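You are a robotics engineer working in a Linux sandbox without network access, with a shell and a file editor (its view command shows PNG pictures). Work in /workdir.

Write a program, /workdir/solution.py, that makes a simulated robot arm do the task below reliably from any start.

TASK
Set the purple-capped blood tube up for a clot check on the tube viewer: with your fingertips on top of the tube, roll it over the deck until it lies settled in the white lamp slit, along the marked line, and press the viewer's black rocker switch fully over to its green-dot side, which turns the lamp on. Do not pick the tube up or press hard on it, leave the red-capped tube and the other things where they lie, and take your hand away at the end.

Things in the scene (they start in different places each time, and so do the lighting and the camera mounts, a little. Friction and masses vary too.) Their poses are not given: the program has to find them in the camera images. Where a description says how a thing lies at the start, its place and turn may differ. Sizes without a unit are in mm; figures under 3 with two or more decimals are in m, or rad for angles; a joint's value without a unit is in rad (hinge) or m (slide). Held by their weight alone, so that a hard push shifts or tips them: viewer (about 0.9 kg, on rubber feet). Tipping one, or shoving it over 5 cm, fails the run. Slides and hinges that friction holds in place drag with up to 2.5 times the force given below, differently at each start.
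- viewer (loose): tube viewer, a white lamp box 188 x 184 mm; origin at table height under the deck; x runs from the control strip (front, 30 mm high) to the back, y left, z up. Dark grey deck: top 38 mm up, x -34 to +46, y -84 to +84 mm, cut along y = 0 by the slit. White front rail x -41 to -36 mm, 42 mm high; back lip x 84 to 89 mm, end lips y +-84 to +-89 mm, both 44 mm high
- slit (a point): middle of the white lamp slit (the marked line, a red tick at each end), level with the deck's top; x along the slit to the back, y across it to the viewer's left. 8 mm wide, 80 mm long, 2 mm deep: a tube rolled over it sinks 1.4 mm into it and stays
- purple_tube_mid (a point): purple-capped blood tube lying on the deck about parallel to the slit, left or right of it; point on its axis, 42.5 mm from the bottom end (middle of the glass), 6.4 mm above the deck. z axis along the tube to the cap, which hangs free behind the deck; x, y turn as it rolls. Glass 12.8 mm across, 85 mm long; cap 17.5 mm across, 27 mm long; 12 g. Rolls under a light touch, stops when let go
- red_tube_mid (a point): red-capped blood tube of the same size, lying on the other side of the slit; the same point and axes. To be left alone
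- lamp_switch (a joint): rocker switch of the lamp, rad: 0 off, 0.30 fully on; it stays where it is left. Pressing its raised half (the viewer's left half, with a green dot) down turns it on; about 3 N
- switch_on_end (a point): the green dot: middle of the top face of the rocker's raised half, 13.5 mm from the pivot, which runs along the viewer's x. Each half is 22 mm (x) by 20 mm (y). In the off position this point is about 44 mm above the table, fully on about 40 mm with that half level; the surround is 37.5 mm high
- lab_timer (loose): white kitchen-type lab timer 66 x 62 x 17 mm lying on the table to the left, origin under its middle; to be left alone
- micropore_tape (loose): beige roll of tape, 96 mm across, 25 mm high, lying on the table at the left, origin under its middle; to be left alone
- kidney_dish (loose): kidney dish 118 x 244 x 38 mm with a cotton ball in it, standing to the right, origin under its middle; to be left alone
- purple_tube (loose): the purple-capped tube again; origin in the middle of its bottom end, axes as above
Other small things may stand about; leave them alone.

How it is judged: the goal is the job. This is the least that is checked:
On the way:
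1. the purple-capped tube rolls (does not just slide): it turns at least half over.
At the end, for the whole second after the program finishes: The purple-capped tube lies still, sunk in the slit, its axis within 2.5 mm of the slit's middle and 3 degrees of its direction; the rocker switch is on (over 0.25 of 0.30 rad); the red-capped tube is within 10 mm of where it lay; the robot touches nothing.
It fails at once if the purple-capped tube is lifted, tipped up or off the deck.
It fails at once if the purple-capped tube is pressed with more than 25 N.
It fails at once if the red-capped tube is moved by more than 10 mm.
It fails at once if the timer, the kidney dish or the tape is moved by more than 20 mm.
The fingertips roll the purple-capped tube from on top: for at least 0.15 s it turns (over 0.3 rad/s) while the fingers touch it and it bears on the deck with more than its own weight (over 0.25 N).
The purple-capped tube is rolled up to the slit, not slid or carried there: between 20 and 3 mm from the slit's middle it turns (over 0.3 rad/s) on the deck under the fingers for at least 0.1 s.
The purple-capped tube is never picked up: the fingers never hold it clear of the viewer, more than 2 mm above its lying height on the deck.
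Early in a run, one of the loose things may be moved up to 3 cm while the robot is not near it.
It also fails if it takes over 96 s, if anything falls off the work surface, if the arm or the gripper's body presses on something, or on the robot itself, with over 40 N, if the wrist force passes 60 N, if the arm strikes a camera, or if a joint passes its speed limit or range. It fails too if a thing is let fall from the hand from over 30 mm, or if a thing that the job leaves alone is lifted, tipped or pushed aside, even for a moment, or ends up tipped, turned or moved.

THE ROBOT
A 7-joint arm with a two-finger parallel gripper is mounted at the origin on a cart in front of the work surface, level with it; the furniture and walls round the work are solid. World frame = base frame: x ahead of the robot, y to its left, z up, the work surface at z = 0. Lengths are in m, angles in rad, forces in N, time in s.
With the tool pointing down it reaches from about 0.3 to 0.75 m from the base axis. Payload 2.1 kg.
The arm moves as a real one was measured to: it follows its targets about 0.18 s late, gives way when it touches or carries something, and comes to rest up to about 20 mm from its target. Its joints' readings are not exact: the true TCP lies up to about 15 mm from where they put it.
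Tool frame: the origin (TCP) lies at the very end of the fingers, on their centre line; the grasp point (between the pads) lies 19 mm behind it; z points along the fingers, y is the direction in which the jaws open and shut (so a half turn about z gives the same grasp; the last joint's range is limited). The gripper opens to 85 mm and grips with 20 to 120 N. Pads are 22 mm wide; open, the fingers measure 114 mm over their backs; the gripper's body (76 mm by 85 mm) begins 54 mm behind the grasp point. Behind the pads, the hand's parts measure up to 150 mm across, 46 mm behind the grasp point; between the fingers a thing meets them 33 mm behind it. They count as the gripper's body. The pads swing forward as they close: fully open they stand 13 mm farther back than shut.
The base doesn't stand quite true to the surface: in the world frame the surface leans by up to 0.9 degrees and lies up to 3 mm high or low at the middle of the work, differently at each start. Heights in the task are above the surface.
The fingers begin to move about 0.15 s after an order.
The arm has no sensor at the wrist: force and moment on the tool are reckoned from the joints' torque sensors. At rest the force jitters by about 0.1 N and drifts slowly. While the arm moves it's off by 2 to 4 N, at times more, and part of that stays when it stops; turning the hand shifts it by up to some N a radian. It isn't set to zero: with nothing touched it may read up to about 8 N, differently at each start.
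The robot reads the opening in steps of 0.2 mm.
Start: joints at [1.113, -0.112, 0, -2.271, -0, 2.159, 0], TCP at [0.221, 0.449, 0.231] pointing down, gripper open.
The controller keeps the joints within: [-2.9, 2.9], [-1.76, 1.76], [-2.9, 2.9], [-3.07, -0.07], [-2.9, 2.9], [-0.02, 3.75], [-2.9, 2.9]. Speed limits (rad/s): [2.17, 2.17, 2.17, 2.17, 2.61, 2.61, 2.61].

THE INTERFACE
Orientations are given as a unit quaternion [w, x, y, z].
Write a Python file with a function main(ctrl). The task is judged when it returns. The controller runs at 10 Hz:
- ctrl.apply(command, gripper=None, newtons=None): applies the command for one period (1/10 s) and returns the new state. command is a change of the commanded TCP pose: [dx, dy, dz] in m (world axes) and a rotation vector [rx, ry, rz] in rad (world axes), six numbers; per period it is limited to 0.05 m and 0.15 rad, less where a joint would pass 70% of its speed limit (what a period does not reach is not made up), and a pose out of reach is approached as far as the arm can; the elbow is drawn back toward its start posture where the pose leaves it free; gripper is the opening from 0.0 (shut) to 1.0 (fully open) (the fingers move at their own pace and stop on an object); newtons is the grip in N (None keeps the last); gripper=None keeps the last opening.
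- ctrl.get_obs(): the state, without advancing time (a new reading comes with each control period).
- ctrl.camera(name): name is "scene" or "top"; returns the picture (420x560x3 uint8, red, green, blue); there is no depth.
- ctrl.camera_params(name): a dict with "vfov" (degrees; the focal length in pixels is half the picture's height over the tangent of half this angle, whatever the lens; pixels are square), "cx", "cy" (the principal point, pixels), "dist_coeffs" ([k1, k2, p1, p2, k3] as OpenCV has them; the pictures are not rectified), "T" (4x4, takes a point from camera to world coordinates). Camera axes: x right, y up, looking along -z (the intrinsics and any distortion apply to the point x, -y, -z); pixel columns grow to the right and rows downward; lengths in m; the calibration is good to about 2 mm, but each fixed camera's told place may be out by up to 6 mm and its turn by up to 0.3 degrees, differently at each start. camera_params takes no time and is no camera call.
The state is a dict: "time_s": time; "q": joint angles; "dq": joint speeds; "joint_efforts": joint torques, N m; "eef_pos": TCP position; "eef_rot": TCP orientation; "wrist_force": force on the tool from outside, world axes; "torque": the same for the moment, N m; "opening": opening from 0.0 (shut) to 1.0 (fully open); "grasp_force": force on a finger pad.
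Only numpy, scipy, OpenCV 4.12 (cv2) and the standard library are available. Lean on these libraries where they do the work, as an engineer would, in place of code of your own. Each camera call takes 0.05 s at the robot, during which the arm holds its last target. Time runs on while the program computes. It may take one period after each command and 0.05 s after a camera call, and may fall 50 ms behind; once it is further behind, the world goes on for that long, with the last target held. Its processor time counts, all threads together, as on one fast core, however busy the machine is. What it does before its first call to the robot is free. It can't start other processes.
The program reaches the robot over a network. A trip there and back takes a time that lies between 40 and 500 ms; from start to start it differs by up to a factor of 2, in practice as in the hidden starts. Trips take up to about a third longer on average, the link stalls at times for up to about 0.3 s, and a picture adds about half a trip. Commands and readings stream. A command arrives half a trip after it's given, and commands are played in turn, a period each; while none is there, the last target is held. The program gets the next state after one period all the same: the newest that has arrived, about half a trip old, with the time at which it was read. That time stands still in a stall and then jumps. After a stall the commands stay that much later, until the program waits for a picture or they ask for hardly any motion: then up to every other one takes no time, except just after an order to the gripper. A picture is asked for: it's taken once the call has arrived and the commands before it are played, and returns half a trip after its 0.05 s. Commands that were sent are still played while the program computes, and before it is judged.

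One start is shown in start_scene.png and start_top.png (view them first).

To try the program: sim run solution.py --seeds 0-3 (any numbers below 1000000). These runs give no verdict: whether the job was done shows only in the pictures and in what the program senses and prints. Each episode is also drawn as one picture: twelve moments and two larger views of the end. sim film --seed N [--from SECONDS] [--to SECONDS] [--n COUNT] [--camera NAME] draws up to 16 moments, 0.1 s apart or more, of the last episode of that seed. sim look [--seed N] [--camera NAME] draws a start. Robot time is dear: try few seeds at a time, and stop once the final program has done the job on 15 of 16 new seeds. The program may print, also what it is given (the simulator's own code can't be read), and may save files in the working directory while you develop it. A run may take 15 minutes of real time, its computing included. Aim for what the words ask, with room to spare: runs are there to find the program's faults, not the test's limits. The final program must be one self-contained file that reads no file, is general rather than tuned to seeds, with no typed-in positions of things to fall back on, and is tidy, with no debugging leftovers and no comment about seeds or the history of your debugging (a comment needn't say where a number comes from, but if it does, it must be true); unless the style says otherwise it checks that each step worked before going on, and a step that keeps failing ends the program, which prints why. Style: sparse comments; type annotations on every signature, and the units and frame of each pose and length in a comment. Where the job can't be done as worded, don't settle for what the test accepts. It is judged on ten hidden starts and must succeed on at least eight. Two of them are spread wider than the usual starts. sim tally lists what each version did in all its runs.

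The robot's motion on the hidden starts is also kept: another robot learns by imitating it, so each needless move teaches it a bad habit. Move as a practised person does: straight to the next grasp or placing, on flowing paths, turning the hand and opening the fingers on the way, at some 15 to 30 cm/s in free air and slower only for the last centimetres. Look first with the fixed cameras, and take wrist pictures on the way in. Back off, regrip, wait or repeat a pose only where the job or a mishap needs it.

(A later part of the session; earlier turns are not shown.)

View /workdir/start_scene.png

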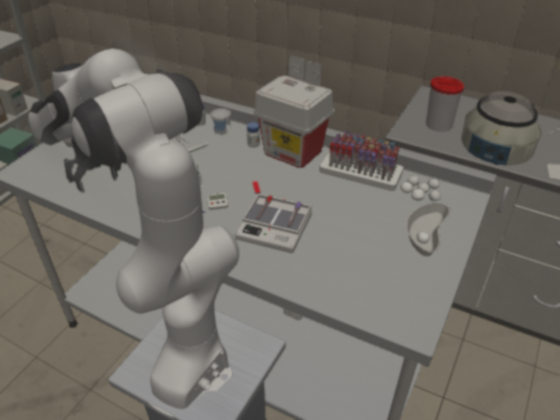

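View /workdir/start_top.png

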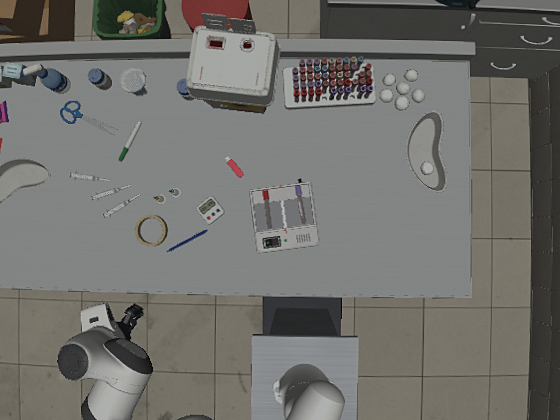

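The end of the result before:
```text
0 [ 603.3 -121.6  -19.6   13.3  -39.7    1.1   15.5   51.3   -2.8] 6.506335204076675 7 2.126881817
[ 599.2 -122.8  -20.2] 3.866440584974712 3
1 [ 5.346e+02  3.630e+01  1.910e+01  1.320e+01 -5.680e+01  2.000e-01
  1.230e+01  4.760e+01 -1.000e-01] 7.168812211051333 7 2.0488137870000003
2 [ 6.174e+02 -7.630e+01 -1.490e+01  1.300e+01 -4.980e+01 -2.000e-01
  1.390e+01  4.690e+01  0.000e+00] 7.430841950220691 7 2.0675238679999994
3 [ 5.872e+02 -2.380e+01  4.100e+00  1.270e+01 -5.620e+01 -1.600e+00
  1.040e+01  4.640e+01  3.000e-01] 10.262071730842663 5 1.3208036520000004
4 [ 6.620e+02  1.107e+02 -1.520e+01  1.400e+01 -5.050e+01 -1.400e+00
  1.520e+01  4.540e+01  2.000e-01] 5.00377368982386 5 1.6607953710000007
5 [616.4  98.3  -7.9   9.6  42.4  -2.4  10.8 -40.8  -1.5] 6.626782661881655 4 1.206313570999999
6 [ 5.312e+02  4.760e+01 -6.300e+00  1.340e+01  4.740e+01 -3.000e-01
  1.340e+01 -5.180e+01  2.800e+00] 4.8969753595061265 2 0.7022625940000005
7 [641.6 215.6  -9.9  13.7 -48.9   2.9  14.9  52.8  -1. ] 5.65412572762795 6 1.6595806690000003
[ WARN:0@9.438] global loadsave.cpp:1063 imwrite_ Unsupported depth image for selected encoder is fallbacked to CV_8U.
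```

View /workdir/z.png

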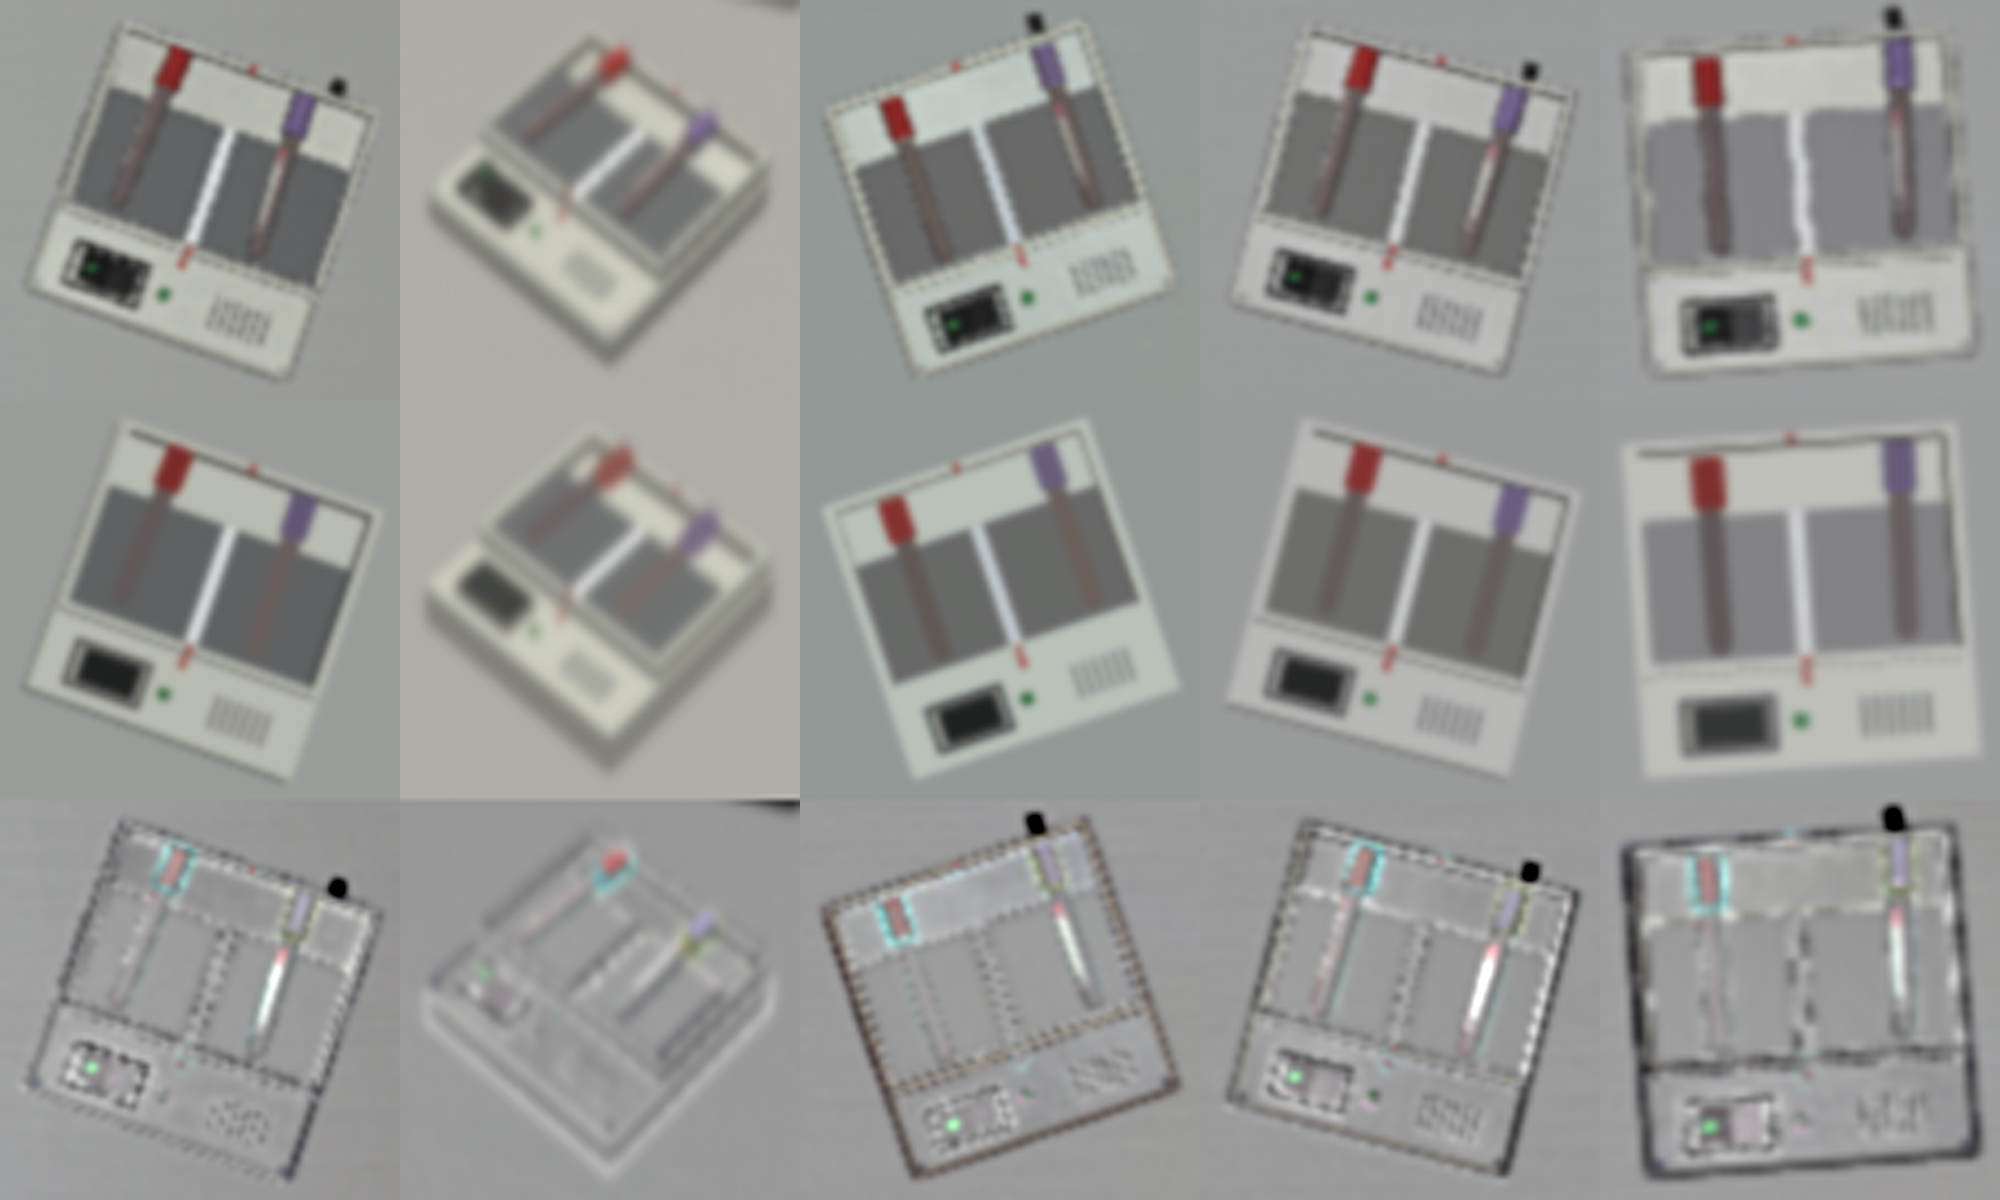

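```bash
cd /workdir; cat > dev/probe.py <<'E'
import numpy as np, pickle
from scipy.spatial.transform import Rotation as R
def main(ctrl):
    V=np.array([.6033,-.1216,0]);yaw=np.radians(-19.6);Rv=R.from_euler('z',yaw)
    o=ctrl.get_obs();log=[];pics=[]
    S=dict(p=o['eef_pos'].copy(),r=R.from_quat(o['eef_rot'],scalar_first=True),o=o,tag='')
    def pic():
        a=ctrl.camera('scene');o1=ctrl.get_obs();b=ctrl.camera('top');pics.append((S['tag'],a,b,o1,ctrl.get_obs()))
    def step(p,r,g=0.):
        S['o']=ctrl.apply(np.r_[p-S['p'],(r*S['r'].inv()).as_rotvec()],gripper=g);S['p']=p;S['r']=r
        log.append((S['tag'],p.copy(),r.as_quat(),S['o']))
    def go(p,r,T,hold=0,g=0.):
        p0,r0=S['p'],S['r'];n=int(T*10);d=(r*r0.inv()).as_rotvec()
        for i in range(1,n+1):
            u=i/n;s=u*u*(3-2*u);step(p0+s*(p-p0),R.from_rotvec(d*s)*r0,g)
        for i in range(hold):step(p,r,g)
    W=lambda x,y,z:V+Rv.apply([x,y,z])
    r=R.from_euler('z',yaw+np.pi/2)*R.from_euler('x',np.pi)
    try:
        pic()
        S['tag']='a';go(W(.01,-.04,.10),r,3.5,15);pic()
        S['tag']='b';go(W(.01,-.02,.10),r,1,10)
        S['tag']='c';go(W(.01,-.04,.10),r,1,10)
        S['tag']='d';go(W(.01,-.04,.085),r,1,10);pic()
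        S['tag']='e';go(W(.01,.01,.085),r,1,10);pic()
        S['tag']='down';f0=S['o']['wrist_force'][2]
        for i in range(120):
            step(S['p']-[0,0,.001],r)
            if S['o']['wrist_force'][2]-f0>8:break
        S['tag']='hold';go(S['p'],r,1.5);pic()
        S['tag']='up'
        for i in range(25):step(S['p']+[0,0,.001],r)
        go(S['p'],r,1);pic()
    finally:
        pickle.dump(dict(log=log,pics=pics,top=ctrl.camera_params('top'),scene=ctrl.camera_params('scene')),open('/workdir/data/probe.pkl','wb'))
E
sim run dev/probe.py --seeds 0; python3 -c "
import pickle,numpy as np,cv2
from scipy.spatial.transform import Rotation as R
np.set_printoptions(precision=1,suppress=True,linewidth=200)
d=pickle.load(open('data/probe.pkl','rb'))
for i,(t,p,r,o) in enumerate(d['log']):
  if i%2==0 or t in('down','up'): print(i,t,round(o['time_s'],2),p*1e3,o['eef_pos']*1e3,(o['eef_pos']-p)*1e3,o['wrist_force'],np.degrees((R.from_quat(o['eef_rot'],scalar_first=True)*R.from_quat(r).inv()).as_rotvec()))
cv2.imwrite('z.png',np.vstack([np.hstack([cv2.resize(p[1][130:260,290:390],None,fx=4,fy=4,interpolation=cv2.INTER_CUBIC) for p in d['pics'][1:]]),np.hstack([cv2.resize(p[2][100:300,260:460],None,fx=2,fy=2,interpolation=cv2.INTER_CUBIC) for p in d['pics'][1:]])])[...,::-1])
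"
```

View /workdir/z.png

```text
seed 0: ran (31.93 s)
  peaks (forces smoothed over 0.04 s; joint_speed as a share of its limit): {'wrist_N': 12.64, 'joint_speed': 0.33}
seed 0 drawn, picture: /workdir/pics/film_2_0.png
1 run
0 a 1.05 [221.7 446.6 228.8] [220.8 448.1 229.1] [-0.9  1.5  0.3] [ 1.8  1.3 -2.9] [-0.  0. -0.]
2 a 1.28 [228.6 435.4 226.4] [220.8 448.1 229.1] [-7.8 12.7  2.7] [ 2.1  1.3 -2.8] [ 0.   0.  -0.1]
4 a 1.44 [241.7 414.2 221.9] [220.8 448.1 229.1] [-21.   33.8   7.1] [ 1.8  1.4 -3. ] [-0.   0.  -0.4]
6 a 1.61 [260.1 384.6 215.7] [221.2 447.5 228.7] [-39.   62.9  13. ] [ 1.8  2.4 -3.4] [-0.1  0.  -0.8]
8 a 1.88 [283.  347.7 207.9] [230.8 434.7 221.6] [-52.1  87.   13.7] [ 0.8  3.8 -4.5] [-0.8  0.5 -1.7]
10 a 2.08 [309.4 305.  198.8] [248.9 411.  214.3] [-60.5 106.   15.4] [ 0.5  3.  -3.8] [-0.9  1.  -2.1]
12 a 2.23 [338.6 257.9 188.9] [265.1 387.  209.8] [-73.6 129.1  20.9] [-0.1  3.4 -3.7] [-0.9  1.1 -2.4]
14 a 2.47 [369.7 207.7 178.3] [294.2 341.  201.3] [-75.5 133.3  23. ] [ 1.1  2.9 -3.4] [-0.8  1.1 -2.5]
16 a 2.62 [401.9 155.8 167.3] [316.3 305.1 194.2] [-85.7 149.3  26.9] [ 0.3  2.3 -4.4] [-0.8  1.1 -2.8]
18 a 2.83 [434.3 103.6 156.3] [345.8 256.1 184.3] [-88.5 152.5  28.1] [ 0.7  1.9 -2.3] [-0.6  1.1 -2.8]
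20 a 3.06 [466.1  52.3 145.4] [379.8 195.6 174.3] [-86.3 143.2  28.8] [ 2.8  3.  -4.2] [-0.1  1.  -2.7]
22 a 3.28 [496.3   3.5 135.1] [408.6 138.9 166.4] [-87.8 135.4  31.3] [ 1.   1.9 -3.5] [ 0.7  0.7 -2.8]
24 a 3.42 [524.3 -41.6 125.6] [421.1 112.  159.5] [-103.2  153.5   33.9] [-0.   2.4 -3.7] [ 0.8  0.5 -2.7]
26 a 3.66 [549.  -81.5 117.1] [452.7  55.7 148.3] [-96.3 137.2  31.1] [ 0.9  2.  -3.2] [ 0.6  0.2 -2.1]
28 a 3.86 [ 569.7 -114.9  110.1] [482.3   6.5 138.9] [-87.4 121.4  28.8] [ 0.1  1.8 -2.8] [ 0.7  0.2 -2. ]
30 a 4.07 [ 585.6 -140.5  104.7] [511.6 -40.1 129.1] [-74.  100.5  24.4] [ 0.2  2.9 -2.9] [ 0.6  0.1 -1.9]
32 a 4.28 [ 595.7 -156.9  101.2] [539.  -83.5 119.6] [-56.7  73.4  18.4] [ 0.   3.3 -3.5] [ 0.  -0.4 -1.6]
34 a 4.42 [ 599.3 -162.6  100. ] [ 555.9 -109.5  113. ] [-43.4  53.1  13. ] [ 1.4  3.1 -2.9] [-0.4 -0.6 -1.4]
36 a 4.66 [ 599.3 -162.6  100. ] [ 575.4 -140.2  104.9] [-23.9  22.4   4.9] [ 0.1  2.6 -3.8] [-0.7 -0.4 -1.1]
38 a 4.86 [ 599.3 -162.6  100. ] [ 586.7 -156.6  100.4] [-12.6   6.    0.4] [ 0.1  1.4 -4. ] [-0.8 -0.2 -0.9]
40 a 5.08 [ 599.3 -162.6  100. ] [ 593.  -161.5   97.7] [-6.3  1.1 -2.3] [ 0.4  1.2 -2.6] [-0.4 -0.3 -1. ]
42 a 5.22 [ 599.3 -162.6  100. ] [ 594.7 -159.8   97.3] [-4.6  2.8 -2.7] [-0.7  1.3 -1.5] [-0.1 -0.4 -0.9]
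44 a 5.39 [ 599.3 -162.6  100. ] [ 595.8 -158.    96.7] [-3.5  4.6 -3.3] [ 0.4  2.6 -3. ] [ 0.4 -0.5 -0.8]
46 a 5.68 [ 599.3 -162.6  100. ] [ 596.  -158.4   95.7] [-3.3  4.2 -4.3] [ 0.1  1.3 -3.3] [ 0.5 -0.4 -0.3]
48 a 5.82 [ 599.3 -162.6  100. ] [ 596.1 -158.6   95.3] [-3.2  4.  -4.7] [ 0.2  2.7 -3.3] [ 0.6 -0.4 -0.1]
50 b 7.22 [ 599.5 -162.1  100. ] [ 596.8 -158.8   93.8] [-2.7  3.3 -6.2] [-0.3  3.4 -3.1] [ 0.8 -0.3  0.8]
52 b 7.45 [ 600.8 -158.6  100. ] [ 596.8 -158.8   93.8] [-3.9 -0.3 -6.2] [-0.1  3.2 -3.1] [ 0.8 -0.3  0.8]
54 b 7.62 [ 602.7 -153.2  100. ] [ 596.9 -158.7   93.8] [-5.8 -5.5 -6.2] [ 0.1  3.5 -3.7] [ 0.8 -0.3  0.8]
56 b 7.85 [ 604.6 -147.9  100. ] [ 597.5 -157.    93.6] [-7.1 -9.1 -6.4] [ 1.   2.6 -2.9] [ 0.8 -0.2  0.8]
58 b 8.03 [ 605.8 -144.3  100. ] [ 598.8 -153.2   93.6] [-7.  -8.8 -6.4] [ 0.6  2.1 -2.7] [ 0.8 -0.2  0.8]
60 b 8.24 [ 606.  -143.8  100. ] [ 600.7 -147.7   93.7] [-5.3 -3.9 -6.3] [-0.8  1.  -2.4] [ 0.8 -0.2  0.8]
62 b 8.41 [ 606.  -143.8  100. ] [ 602.2 -143.4   93.8] [-3.8  0.4 -6.2] [-0.8  2.  -2.8] [ 0.8 -0.3  0.8]
64 b 8.64 [ 606.  -143.8  100. ] [ 603.4 -140.    93.9] [-2.6  3.8 -6.1] [-0.2  1.9 -3.1] [ 0.8 -0.3  0.9]
66 b 8.83 [ 606.  -143.8  100. ] [ 603.5 -139.6   93.8] [-2.5  4.2 -6.2] [-0.1  2.  -3.2] [ 0.8 -0.3  0.9]
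68 b 9.04 [ 606.  -143.8  100. ] [ 603.5 -140.1   93.7] [-2.5  3.7 -6.3] [-0.6  1.5 -3. ] [ 0.8 -0.2  0.8]
70 c 9.25 [ 605.8 -144.3  100. ] [ 603.5 -140.1   93.6] [-2.3  4.3 -6.4] [-0.8  1.4 -2.6] [ 0.8 -0.2  0.8]
72 c 9.38 [ 604.6 -147.9  100. ] [ 603.6 -140.    93.6] [-1.   7.9 -6.4] [-0.2  1.6 -2.6] [ 0.8 -0.2  0.8]
74 c 9.65 [ 602.7 -153.2  100. ] [ 603.6 -140.    93.5] [ 1.  13.2 -6.5] [-0.6  1.  -2.6] [ 0.9 -0.2  0.8]
76 c 9.85 [ 600.8 -158.6  100. ] [ 603.4 -140.8   93.4] [ 2.6 17.8 -6.6] [ 0.6  1.6 -1.9] [ 0.9 -0.2  0.8]
78 c 10.02 [ 599.5 -162.1  100. ] [ 602.7 -143.7   93.4] [ 3.2 18.5 -6.6] [-1.3  1.6 -3.1] [ 0.8 -0.2  0.7]
80 c 10.22 [ 599.3 -162.6  100. ] [ 601.3 -149.3   93.3] [ 1.9 13.4 -6.7] [ 0.5  1.7 -3.8] [ 0.8 -0.2  0.3]
82 c 10.43 [ 599.3 -162.6  100. ] [ 599.7 -155.1   93.2] [ 0.4  7.5 -6.8] [ 0.9  3.4 -2.8] [ 0.7 -0.1 -0.1]
84 c 10.64 [ 599.3 -162.6  100. ] [ 598.7 -158.7   93.2] [-0.6  3.9 -6.8] [ 0.9  2.2 -2.7] [ 0.7 -0.1 -0.3]
86 c 10.85 [ 599.3 -162.6  100. ] [ 598.6 -159.1   93.1] [-0.7  3.5 -6.9] [ 0.6  3.1 -1.8] [ 0.7 -0.1 -0.3]
88 c 11.03 [ 599.3 -162.6  100. ] [ 598.7 -158.7   93. ] [-0.6  4.  -7. ] [ 0.7  3.  -3. ] [ 0.7 -0.1 -0.2]
90 d 11.25 [ 599.3 -162.6   99.6] [ 598.6 -158.7   93. ] [-0.7  4.  -6.6] [ 0.1  2.5 -3.5] [ 0.7 -0.1 -0.1]
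92 d 11.45 [ 599.3 -162.6   96.8] [ 598.6 -158.7   92.9] [-0.7  3.9 -3.8] [-0.3  2.7 -3.7] [ 0.7 -0.1 -0.1]
94 d 11.62 [ 599.3 -162.6   92.5] [ 598.6 -158.7   92.9] [-0.7  3.9  0.4] [-0.3  2.9 -3.4] [ 0.8 -0.1 -0. ]
96 d 11.82 [ 599.3 -162.6   88.2] [ 598.6 -158.7   92.8] [-0.8  3.9  4.6] [ 0.5  2.8 -3.4] [ 0.8 -0.1  0. ]
98 d 12.05 [ 599.3 -162.6   85.4] [ 598.5 -158.7   92.8] [-0.8  3.9  7.4] [ 0.4  2.6 -4. ] [ 0.8 -0.1  0.1]
100 d 12.22 [ 599.3 -162.6   85. ] [ 598.4 -158.7   92.4] [-0.9  4.   7.4] [ 0.3  2.9 -3.8] [ 0.8 -0.1  0.1]
102 d 12.44 [ 599.3 -162.6   85. ] [ 597.  -158.4   88.8] [-2.3  4.2  3.8] [ 0.7  3.4 -3.2] [0.9 0.2 0.1]
104 d 12.62 [ 599.3 -162.6   85. ] [ 595.8 -158.1   85.7] [-3.5  4.5  0.7] [ 0.8  2.8 -3.1] [1.  0.5 0.1]
106 d 12.84 [ 599.3 -162.6   85. ] [ 595.4 -158.1   84.8] [-3.9  4.6 -0.2] [ 1.4  3.2 -2.4] [1.  0.6 0.2]
108 d 13.05 [ 599.3 -162.6   85. ] [ 595.4 -158.    84.8] [-3.9  4.6 -0.2] [ 1.6  2.7 -2.4] [1.  0.6 0.2]
110 e 14.4 [ 599.8 -161.3   85. ] [ 595.4 -158.1   84.7] [-4.4  3.3 -0.3] [ 0.8  2.6 -2.3] [1.  0.6 0.3]
112 e 14.58 [ 602.9 -152.5   85. ] [ 595.4 -158.    84.7] [-7.6 -5.6 -0.3] [ 0.8  2.8 -2.4] [1.  0.6 0.3]
114 e 14.72 [ 607.7 -139.1   85. ] [ 595.4 -158.    84.7] [-12.3 -19.   -0.3] [ 0.8  2.5 -2.2] [1.  0.6 0.3]
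116 e 14.92 [ 612.5 -125.7   85. ] [ 595.7 -157.    84.7] [-16.8 -31.3  -0.3] [ 1.2  1.3 -3. ] [1.1 0.6 0.4]
118 e 15.17 [ 615.6 -116.9   85. ] [ 597.9 -148.2   84.6] [-17.7 -31.4  -0.4] [-1.4  0.9 -2.8] [1.3 0.6 0.7]
120 e 15.38 [ 616.1 -115.5   85. ] [ 601.  -135.    84.6] [-15.1 -19.5  -0.4] [-0.3  0.4 -3.7] [1.4 0.6 0.7]
122 e 15.57 [ 616.1 -115.5   85. ] [ 604.1 -120.4   84.6] [-12.   -4.9  -0.4] [ 1.3  0.9 -2.8] [1.4 0.6 0.8]
124 e 15.8 [ 616.1 -115.5   85. ] [ 606.5 -111.5   84.8] [-9.6  4.  -0.2] [-0.   2.9 -4. ] [1.3 0.6 0.8]
126 e 16.0 [ 616.1 -115.5   85. ] [ 606.9 -111.1   84.7] [-9.2  4.4 -0.3] [-0.9  2.7 -3.2] [1.3 0.6 0.8]
128 e 16.2 [ 616.1 -115.5   85. ] [ 606.9 -111.1   84.6] [-9.2  4.4 -0.4] [-0.8  2.7 -3.3] [1.3 0.6 0.8]
130 down 17.46 [ 616.1 -115.5   84. ] [ 607.  -111.1   84.6] [-9.1  4.4  0.6] [-0.9  2.2 -3.4] [1.3 0.6 0.8]
131 down 17.59 [ 616.1 -115.5   83. ] [ 607.  -111.1   84.6] [-9.1  4.4  1.6] [-0.8  2.1 -3.6] [1.3 0.6 0.8]
132 down 17.69 [ 616.1 -115.5   82. ] [ 606.9 -111.1   84.6] [-9.1  4.4  2.6] [-0.9  2.  -3.9] [1.3 0.6 0.8]
133 down 17.81 [ 616.1 -115.5   81. ] [ 606.9 -111.2   84.6] [-9.1  4.4  3.6] [-1.   2.2 -3.9] [1.3 0.6 0.8]
134 down 17.91 [ 616.1 -115.5   80. ] [ 606.9 -111.1   84.6] [-9.1  4.4  4.6] [-1.   2.1 -3.9] [1.3 0.6 0.8]
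135 down 18.0 [ 616.1 -115.5   79. ] [ 606.9 -111.1   84.4] [-9.2  4.4  5.4] [-0.5  2.3 -2.8] [1.3 0.6 0.8]
136 down 18.07 [ 616.1 -115.5   78. ] [ 606.8 -111.1   84. ] [-9.2  4.4  6. ] [ 0.2  2.8 -2.5] [1.3 0.6 0.8]
137 down 18.22 [ 616.1 -115.5   77. ] [ 606.9 -111.1   82.6] [-9.2  4.4  5.6] [-0.5  1.7 -3.4] [1.3 0.6 0.8]
138 down 18.32 [ 616.1 -115.5   76. ] [ 606.9 -111.1   81.4] [-9.2  4.4  5.4] [ 0.4  0.5 -3.2] [1.3 0.6 0.8]
139 down 18.38 [ 616.1 -115.5   75. ] [ 606.9 -111.2   80.8] [-9.1  4.4  5.8] [-0.   1.2 -2.6] [1.3 0.6 0.8]
140 down 18.52 [ 616.1 -115.5   74. ] [ 607.  -111.2   79.2] [-9.1  4.3  5.2] [ 0.7  1.2 -1.4] [1.3 0.6 0.8]
141 down 18.56 [ 616.1 -115.5   73. ] [ 607.  -111.2   78.8] [-9.1  4.3  5.8] [ 0.2  1.6 -1.6] [1.3 0.6 0.8]
142 down 18.71 [ 616.1 -115.5   72. ] [ 607.1 -111.2   77.4] [-9.   4.3  5.4] [-0.3  2.3 -2.5] [1.3 0.6 0.8]
143 down 18.8 [ 616.1 -115.5   71. ] [ 607.1 -111.2   76.5] [-8.9  4.3  5.5] [-0.3  2.6 -3.1] [1.3 0.6 0.8]
144 down 18.9 [ 616.1 -115.5   70. ] [ 607.2 -111.3   75.6] [-8.9  4.3  5.6] [ 1.3  1.4 -3. ] [1.3 0.6 0.8]
145 down 19.01 [ 616.1 -115.5   69. ] [ 607.2 -111.3   74.5] [-8.9  4.2  5.5] [ 0.5  1.4 -3.1] [1.3 0.6 0.8]
146 down 19.08 [ 616.1 -115.5   68. ] [ 607.3 -111.3   73.8] [-8.8  4.2  5.8] [ 1.4  1.4 -2.5] [1.3 0.6 0.8]
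147 down 19.22 [ 616.1 -115.5   67. ] [ 607.3 -111.3   72.4] [-8.8  4.2  5.4] [ 1.   3.4 -2.4] [1.3 0.6 0.8]
148 down 19.31 [ 616.1 -115.5   66. ] [ 607.3 -111.4   71.5] [-8.8  4.2  5.5] [-0.1  2.9 -3.4] [1.3 0.6 0.8]
149 down 19.4 [ 616.1 -115.5   65. ] [ 607.4 -111.4   70.7] [-8.7  4.2  5.7] [-0.6  1.7 -3.5] [1.3 0.6 0.8]
150 down 19.52 [ 616.1 -115.5   64. ] [ 607.4 -111.4   69.5] [-8.7  4.1  5.5] [ 0.9  2.8 -2.4] [1.3 0.6 0.8]
151 down 19.61 [ 616.1 -115.5   63. ] [ 607.4 -111.4   68.6] [-8.7  4.1  5.6] [ 1.6  3.9 -2. ] [1.3 0.6 0.8]
152 down 19.71 [ 616.1 -115.5   62. ] [ 607.4 -111.4   67.6] [-8.7  4.1  5.6] [ 0.7  3.1 -1.1] [1.3 0.6 0.8]
153 down 19.79 [ 616.1 -115.5   61. ] [ 607.5 -111.5   66.8] [-8.6  4.1  5.8] [ 0.2  2.8 -1.6] [1.3 0.6 0.7]
154 down 19.86 [ 616.1 -115.5   60. ] [ 607.5 -111.5   66.1] [-8.6  4.1  6.1] [ 0.4  2.6 -2. ] [1.3 0.6 0.7]
155 down 19.96 [ 616.1 -115.5   59. ] [ 607.5 -111.5   65.1] [-8.6  4.   6.1] [ 0.1  2.9 -1.7] [1.3 0.6 0.7]
156 down 20.12 [ 616.1 -115.5   58. ] [ 607.5 -111.5   63.6] [-8.6  4.   5.6] [ 0.1  3.8 -1.9] [1.3 0.6 0.7]
157 down 20.22 [ 616.1 -115.5   57. ] [ 607.5 -111.6   62.6] [-8.6  4.   5.6] [ 0.1  2.6 -2.2] [1.3 0.6 0.7]
158 down 20.28 [ 616.1 -115.5   56. ] [ 607.6 -111.5   61.9] [-8.5  4.   5.9] [-0.1  1.9 -2.7] [1.3 0.6 0.7]
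159 down 20.42 [ 616.1 -115.5   55. ] [ 607.6 -111.6   60.6] [-8.5  4.   5.6] [ 1.   1.5 -2.5] [1.3 0.6 0.7]
160 down 20.52 [ 616.1 -115.5   54. ] [ 607.6 -111.6   59.6] [-8.5  3.9  5.6] [ 1.4  1.9 -2.8] [1.3 0.6 0.7]
161 down 20.62 [ 616.1 -115.5   53. ] [ 607.6 -111.6   58.6] [-8.5  3.9  5.6] [ 1.7  2.5 -2.9] [1.3 0.6 0.7]
162 down 20.62 [ 616.1 -115.5   52. ] [ 607.6 -111.6   58.6] [-8.5  4.   6.6] [ 1.7  2.6 -3.1] [1.3 0.6 0.7]
163 down 20.73 [ 616.1 -115.5   51. ] [ 607.6 -111.6   57.6] [-8.5  3.9  6.6] [ 1.6  3.1 -2.5] [1.3 0.6 0.7]
164 down 20.89 [ 616.1 -115.5   50. ] [ 607.6 -111.6   55.9] [-8.5  3.9  5.9] [-0.1  2.2 -2.4] [1.3 0.6 0.7]
165 down 20.99 [ 616.1 -115.5   49. ] [ 607.6 -111.7   54.9] [-8.5  3.9  5.9] [ 0.   2.4 -2.1] [1.3 0.6 0.7]
166 down 21.1 [ 616.1 -115.5   48. ] [ 607.6 -111.7   53.8] [-8.5  3.9  5.8] [ 0.   2.5 -2.1] [1.3 0.6 0.7]
167 down 21.22 [ 616.1 -115.5   47. ] [ 607.6 -111.7   52.7] [-8.5  3.8  5.7] [ 0.4  2.7 -1. ] [1.3 0.6 0.7]
168 down 21.32 [ 616.1 -115.5   46. ] [ 607.6 -111.7   51.7] [-8.5  3.8  5.7] [-0.8  4.  -2.1] [1.3 0.6 0.7]
169 down 21.42 [ 616.1 -115.5   45. ] [ 607.6 -111.7   50.7] [-8.5  3.8  5.7] [ 0.7  3.4 -1.3] [1.3 0.6 0.7]
170 down 21.5 [ 616.1 -115.5   44. ] [ 607.6 -111.7   49.9] [-8.5  3.8  5.9] [ 0.4  3.8 -2.8] [1.3 0.6 0.7]
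171 down 21.56 [ 616.1 -115.5   43. ] [ 607.6 -111.7   49.3] [-8.5  3.8  6.3] [ 0.8  3.3 -3.8] [1.3 0.6 0.7]
172 down 21.66 [ 616.1 -115.5   42. ] [ 607.7 -111.8   48.6] [-8.4  3.8  6.6] [-0.9  3.5 -1.3] [1.3 0.6 0.7]
173 down 21.73 [ 616.1 -115.5   41. ] [ 607.7 -111.8   48.6] [-8.4  3.8  7.6] [-0.8  3.4 -1.5] [1.3 0.6 0.7]
174 down 21.92 [ 616.1 -115.5   40. ] [ 607.7 -111.8   48.7] [-8.4  3.8  8.7] [-0.8  3.4 -0.7] [1.3 0.6 0.7]
175 down 21.99 [ 616.1 -115.5   39. ] [ 607.7 -111.8   48.6] [-8.4  3.7  9.6] [-0.6  3.4 -0.6] [1.3 0.6 0.7]
176 down 22.07 [ 616.1 -115.5   38. ] [ 607.7 -111.8   48.6] [-8.4  3.8 10.6] [-0.9  3.5 -0.2] [1.3 0.6 0.7]
177 down 22.15 [ 616.1 -115.5   37. ] [ 607.7 -111.8   48.6] [-8.4  3.8 11.6] [-1.   3.6  0.1] [1.3 0.6 0.7]
178 down 22.15 [ 616.1 -115.5   36. ] [ 607.7 -111.8   48.6] [-8.4  3.8 12.6] [-1.   3.6  0.1] [1.3 0.6 0.7]
179 down 22.39 [ 616.1 -115.5   35. ] [ 607.6 -111.7   48.5] [-8.4  3.8 13.5] [-1.   3.5  1.3] [1.3 0.6 0.7]
180 down 22.52 [ 616.1 -115.5   34. ] [ 607.6 -111.7   48.5] [-8.4  3.8 14.5] [-1.2  3.9  2.1] [1.3 0.6 0.7]
181 down 22.62 [ 616.1 -115.5   33. ] [ 607.6 -111.7   48.5] [-8.4  3.8 15.5] [-1.1  3.7  2.1] [1.3 0.6 0.7]
182 down 22.72 [ 616.1 -115.5   32. ] [ 607.6 -111.8   48.5] [-8.4  3.7 16.5] [-1.3  3.6  2.8] [1.3 0.6 0.7]
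183 down 22.74 [ 616.1 -115.5   31. ] [ 607.6 -111.8   48.5] [-8.4  3.7 17.5] [-1.4  3.5  2.9] [1.3 0.6 0.7]
184 down 22.84 [ 616.1 -115.5   30. ] [ 607.7 -111.8   48.4] [-8.4  3.7 18.4] [-1.5  3.8  3.5] [1.3 0.6 0.7]
185 down 23.02 [ 616.1 -115.5   29. ] [ 607.7 -111.8   48.4] [-8.4  3.8 19.4] [-1.9  3.7  4.8] [1.3 0.6 0.7]
186 down 23.12 [ 616.1 -115.5   28. ] [ 607.7 -111.8   48.4] [-8.4  3.8 20.4] [-2.   3.6  5.1] [1.3 0.6 0.7]
188 hold 23.31 [ 616.1 -115.5   28. ] [ 607.7 -111.8   48.3] [-8.4  3.8 20.3] [-2.6  4.   6.2] [1.3 0.6 0.7]
190 hold 23.51 [ 616.1 -115.5   28. ] [ 607.7 -111.8   48.3] [-8.4  3.8 20.3] [-3.   4.   7.5] [1.3 0.6 0.7]
192 hold 23.68 [ 616.1 -115.5   28. ] [ 607.7 -111.8   48.3] [-8.4  3.8 20.3] [-3.5  3.6  8.5] [1.3 0.6 0.7]
194 hold 23.91 [ 616.1 -115.5   28. ] [ 607.7 -111.8   48.3] [-8.4  3.8 20.3] [-3.4  3.7  8.6] [1.3 0.6 0.7]
196 hold 24.06 [ 616.1 -115.5   28. ] [ 607.7 -111.8   48.3] [-8.4  3.8 20.3] [-3.6  3.7  8.4] [1.3 0.6 0.7]
198 hold 24.31 [ 616.1 -115.5   28. ] [ 607.6 -111.8   48.3] [-8.4  3.8 20.3] [-3.6  3.7  8.3] [1.3 0.6 0.7]
200 hold 24.46 [ 616.1 -115.5   28. ] [ 607.6 -111.8   48.2] [-8.4  3.8 20.2] [-3.5  3.6  8.4] [1.3 0.6 0.7]
202 up 25.78 [ 616.1 -115.5   29. ] [ 607.7 -111.8   48.3] [-8.4  3.8 19.3] [-3.4  3.9  8.6] [1.3 0.6 0.7]
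203 up 25.78 [ 616.1 -115.5   30. ] [ 607.7 -111.8   48.3] [-8.4  3.8 18.3] [-3.4  3.9  8.6] [1.3 0.6 0.7]
204 up 25.98 [ 616.1 -115.5   31. ] [ 607.6 -111.8   48.2] [-8.4  3.8 17.2] [-3.8  3.7  8.7] [1.3 0.6 0.7]
205 up 26.08 [ 616.1 -115.5   32. ] [ 607.7 -111.8   48.3] [-8.4  3.8 16.3] [-3.7  3.8  8.6] [1.3 0.6 0.7]
206 up 26.18 [ 616.1 -115.5   33. ] [ 607.7 -111.8   48.3] [-8.4  3.7 15.3] [-3.6  3.8  8.7] [1.3 0.6 0.7]
207 up 26.28 [ 616.1 -115.5   34. ] [ 607.7 -111.8   48.3] [-8.4  3.8 14.3] [-3.7  3.8  8.6] [1.3 0.6 0.7]
208 up 26.38 [ 616.1 -115.5   35. ] [ 607.7 -111.8   48.3] [-8.4  3.8 13.3] [-3.9  3.6  8.4] [1.3 0.6 0.7]
209 up 26.48 [ 616.1 -115.5   36. ] [ 607.7 -111.8   48.3] [-8.4  3.8 12.3] [-3.7  3.6  8.6] [1.3 0.6 0.7]
210 up 26.55 [ 616.1 -115.5   37. ] [ 607.7 -111.8   48.3] [-8.4  3.7 11.3] [-3.7  3.4  8.4] [1.3 0.6 0.7]
211 up 26.65 [ 616.1 -115.5   38. ] [ 607.6 -111.8   48.3] [-8.4  3.8 10.3] [-3.6  3.5  8.5] [1.3 0.6 0.7]
212 up 26.78 [ 616.1 -115.5   39. ] [ 607.6 -111.8   48.3] [-8.4  3.8  9.3] [-3.5  3.4  8.7] [1.3 0.6 0.7]
213 up 26.81 [ 616.1 -115.5   40. ] [ 607.7 -111.8   48.3] [-8.4  3.8  8.3] [-3.7  3.4  8.6] [1.3 0.6 0.7]
214 up 26.91 [ 616.1 -115.5   41. ] [ 607.7 -111.8   48.3] [-8.4  3.8  7.3] [-3.9  3.6  8.3] [1.3 0.6 0.7]
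215 up 26.92 [ 616.1 -115.5   42. ] [ 607.7 -111.8   48.3] [-8.4  3.8  6.3] [-3.9  3.5  8.3] [1.3 0.6 0.7]
216 up 27.18 [ 616.1 -115.5   43. ] [ 607.7 -111.8   48.3] [-8.4  3.8  5.3] [-4.   3.6  7.6] [1.3 0.6 0.7]
217 up 27.28 [ 616.1 -115.5   44. ] [ 607.7 -111.8   48.3] [-8.3  3.7  4.3] [-3.9  3.7  7. ] [1.3 0.6 0.7]
218 up 27.38 [ 616.1 -115.5   45. ] [ 607.7 -111.8   48.3] [-8.3  3.7  3.3] [-3.9  3.6  6.9] [1.3 0.6 0.7]
219 up 27.46 [ 616.1 -115.5   46. ] [ 607.7 -111.8   48.4] [-8.3  3.7  2.4] [-3.8  3.6  6.4] [1.3 0.6 0.7]
220 up 27.54 [ 616.1 -115.5   47. ] [ 607.8 -111.8   48.4] [-8.3  3.7  1.4] [-3.5  3.6  6.1] [1.3 0.6 0.7]
221 up 27.68 [ 616.1 -115.5   48. ] [ 607.8 -111.8   48.4] [-8.3  3.7  0.4] [-3.6  3.7  5.2] [1.3 0.6 0.7]
222 up 27.78 [ 616.1 -115.5   49. ] [ 607.8 -111.8   48.4] [-8.3  3.8 -0.6] [-3.6  3.7  4.8] [1.3 0.6 0.7]
223 up 27.87 [ 616.1 -115.5   50. ] [ 607.8 -111.8   48.5] [-8.3  3.7 -1.5] [-3.6  3.5  4.4] [1.3 0.6 0.7]
224 up 27.97 [ 616.1 -115.5   51. ] [ 607.8 -111.8   48.5] [-8.3  3.7 -2.5] [-3.8  3.5  3.7] [1.3 0.6 0.7]
225 up 28.07 [ 616.1 -115.5   52. ] [ 607.8 -111.8   48.5] [-8.3  3.7 -3.5] [-3.4  3.5  3.3] [1.3 0.6 0.7]
226 up 28.18 [ 616.1 -115.5   53. ] [ 607.8 -111.8   48.5] [-8.3  3.7 -4.5] [-3.4  3.5  2.8] [1.3 0.6 0.7]
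227 up 28.27 [ 616.1 -115.5   53. ] [ 607.8 -111.8   48.5] [-8.3  3.7 -4.5] [-3.4  3.7  2.1] [1.3 0.6 0.7]
228 up 28.37 [ 616.1 -115.5   53. ] [ 607.8 -111.8   48.6] [-8.3  3.7 -4.4] [-3.4  3.5  1.9] [1.3 0.6 0.7]
229 up 28.42 [ 616.1 -115.5   53. ] [ 607.8 -111.8   48.6] [-8.2  3.7 -4.4] [-3.4  3.7  1.8] [1.3 0.6 0.7]
230 up 28.42 [ 616.1 -115.5   53. ] [ 607.8 -111.8   48.6] [-8.2  3.7 -4.4] [-3.4  3.7  1.8] [1.3 0.6 0.7]
231 up 28.64 [ 616.1 -115.5   53. ] [ 607.9 -111.8   48.6] [-8.2  3.7 -4.4] [-2.9  3.5  0.4] [1.3 0.6 0.7]
232 up 28.76 [ 616.1 -115.5   53. ] [ 608.1 -111.8   48.8] [-8.   3.7 -4.2] [ 0.   3.6 -2. ] [1.3 0.6 0.7]
233 up 28.87 [ 616.1 -115.5   53. ] [ 608.8 -112.    49.4] [-7.3  3.5 -3.6] [-0.6  3.5 -3. ] [1.2 0.5 0.7]
234 up 28.96 [ 616.1 -115.5   53. ] [ 609.3 -112.1   49.7] [-6.8  3.5 -3.3] [-0.3  2.3 -2.7] [1.2 0.4 0.7]
235 up 29.08 [ 616.1 -115.5   53. ] [ 609.5 -112.1   49.9] [-6.6  3.4 -3.1] [-0.3  2.3 -2.9] [1.2 0.4 0.7]
236 up 29.18 [ 616.1 -115.5   53. ] [ 609.5 -112.1   49.9] [-6.6  3.4 -3.1] [-0.2  2.1 -2.9] [1.2 0.4 0.7]
```

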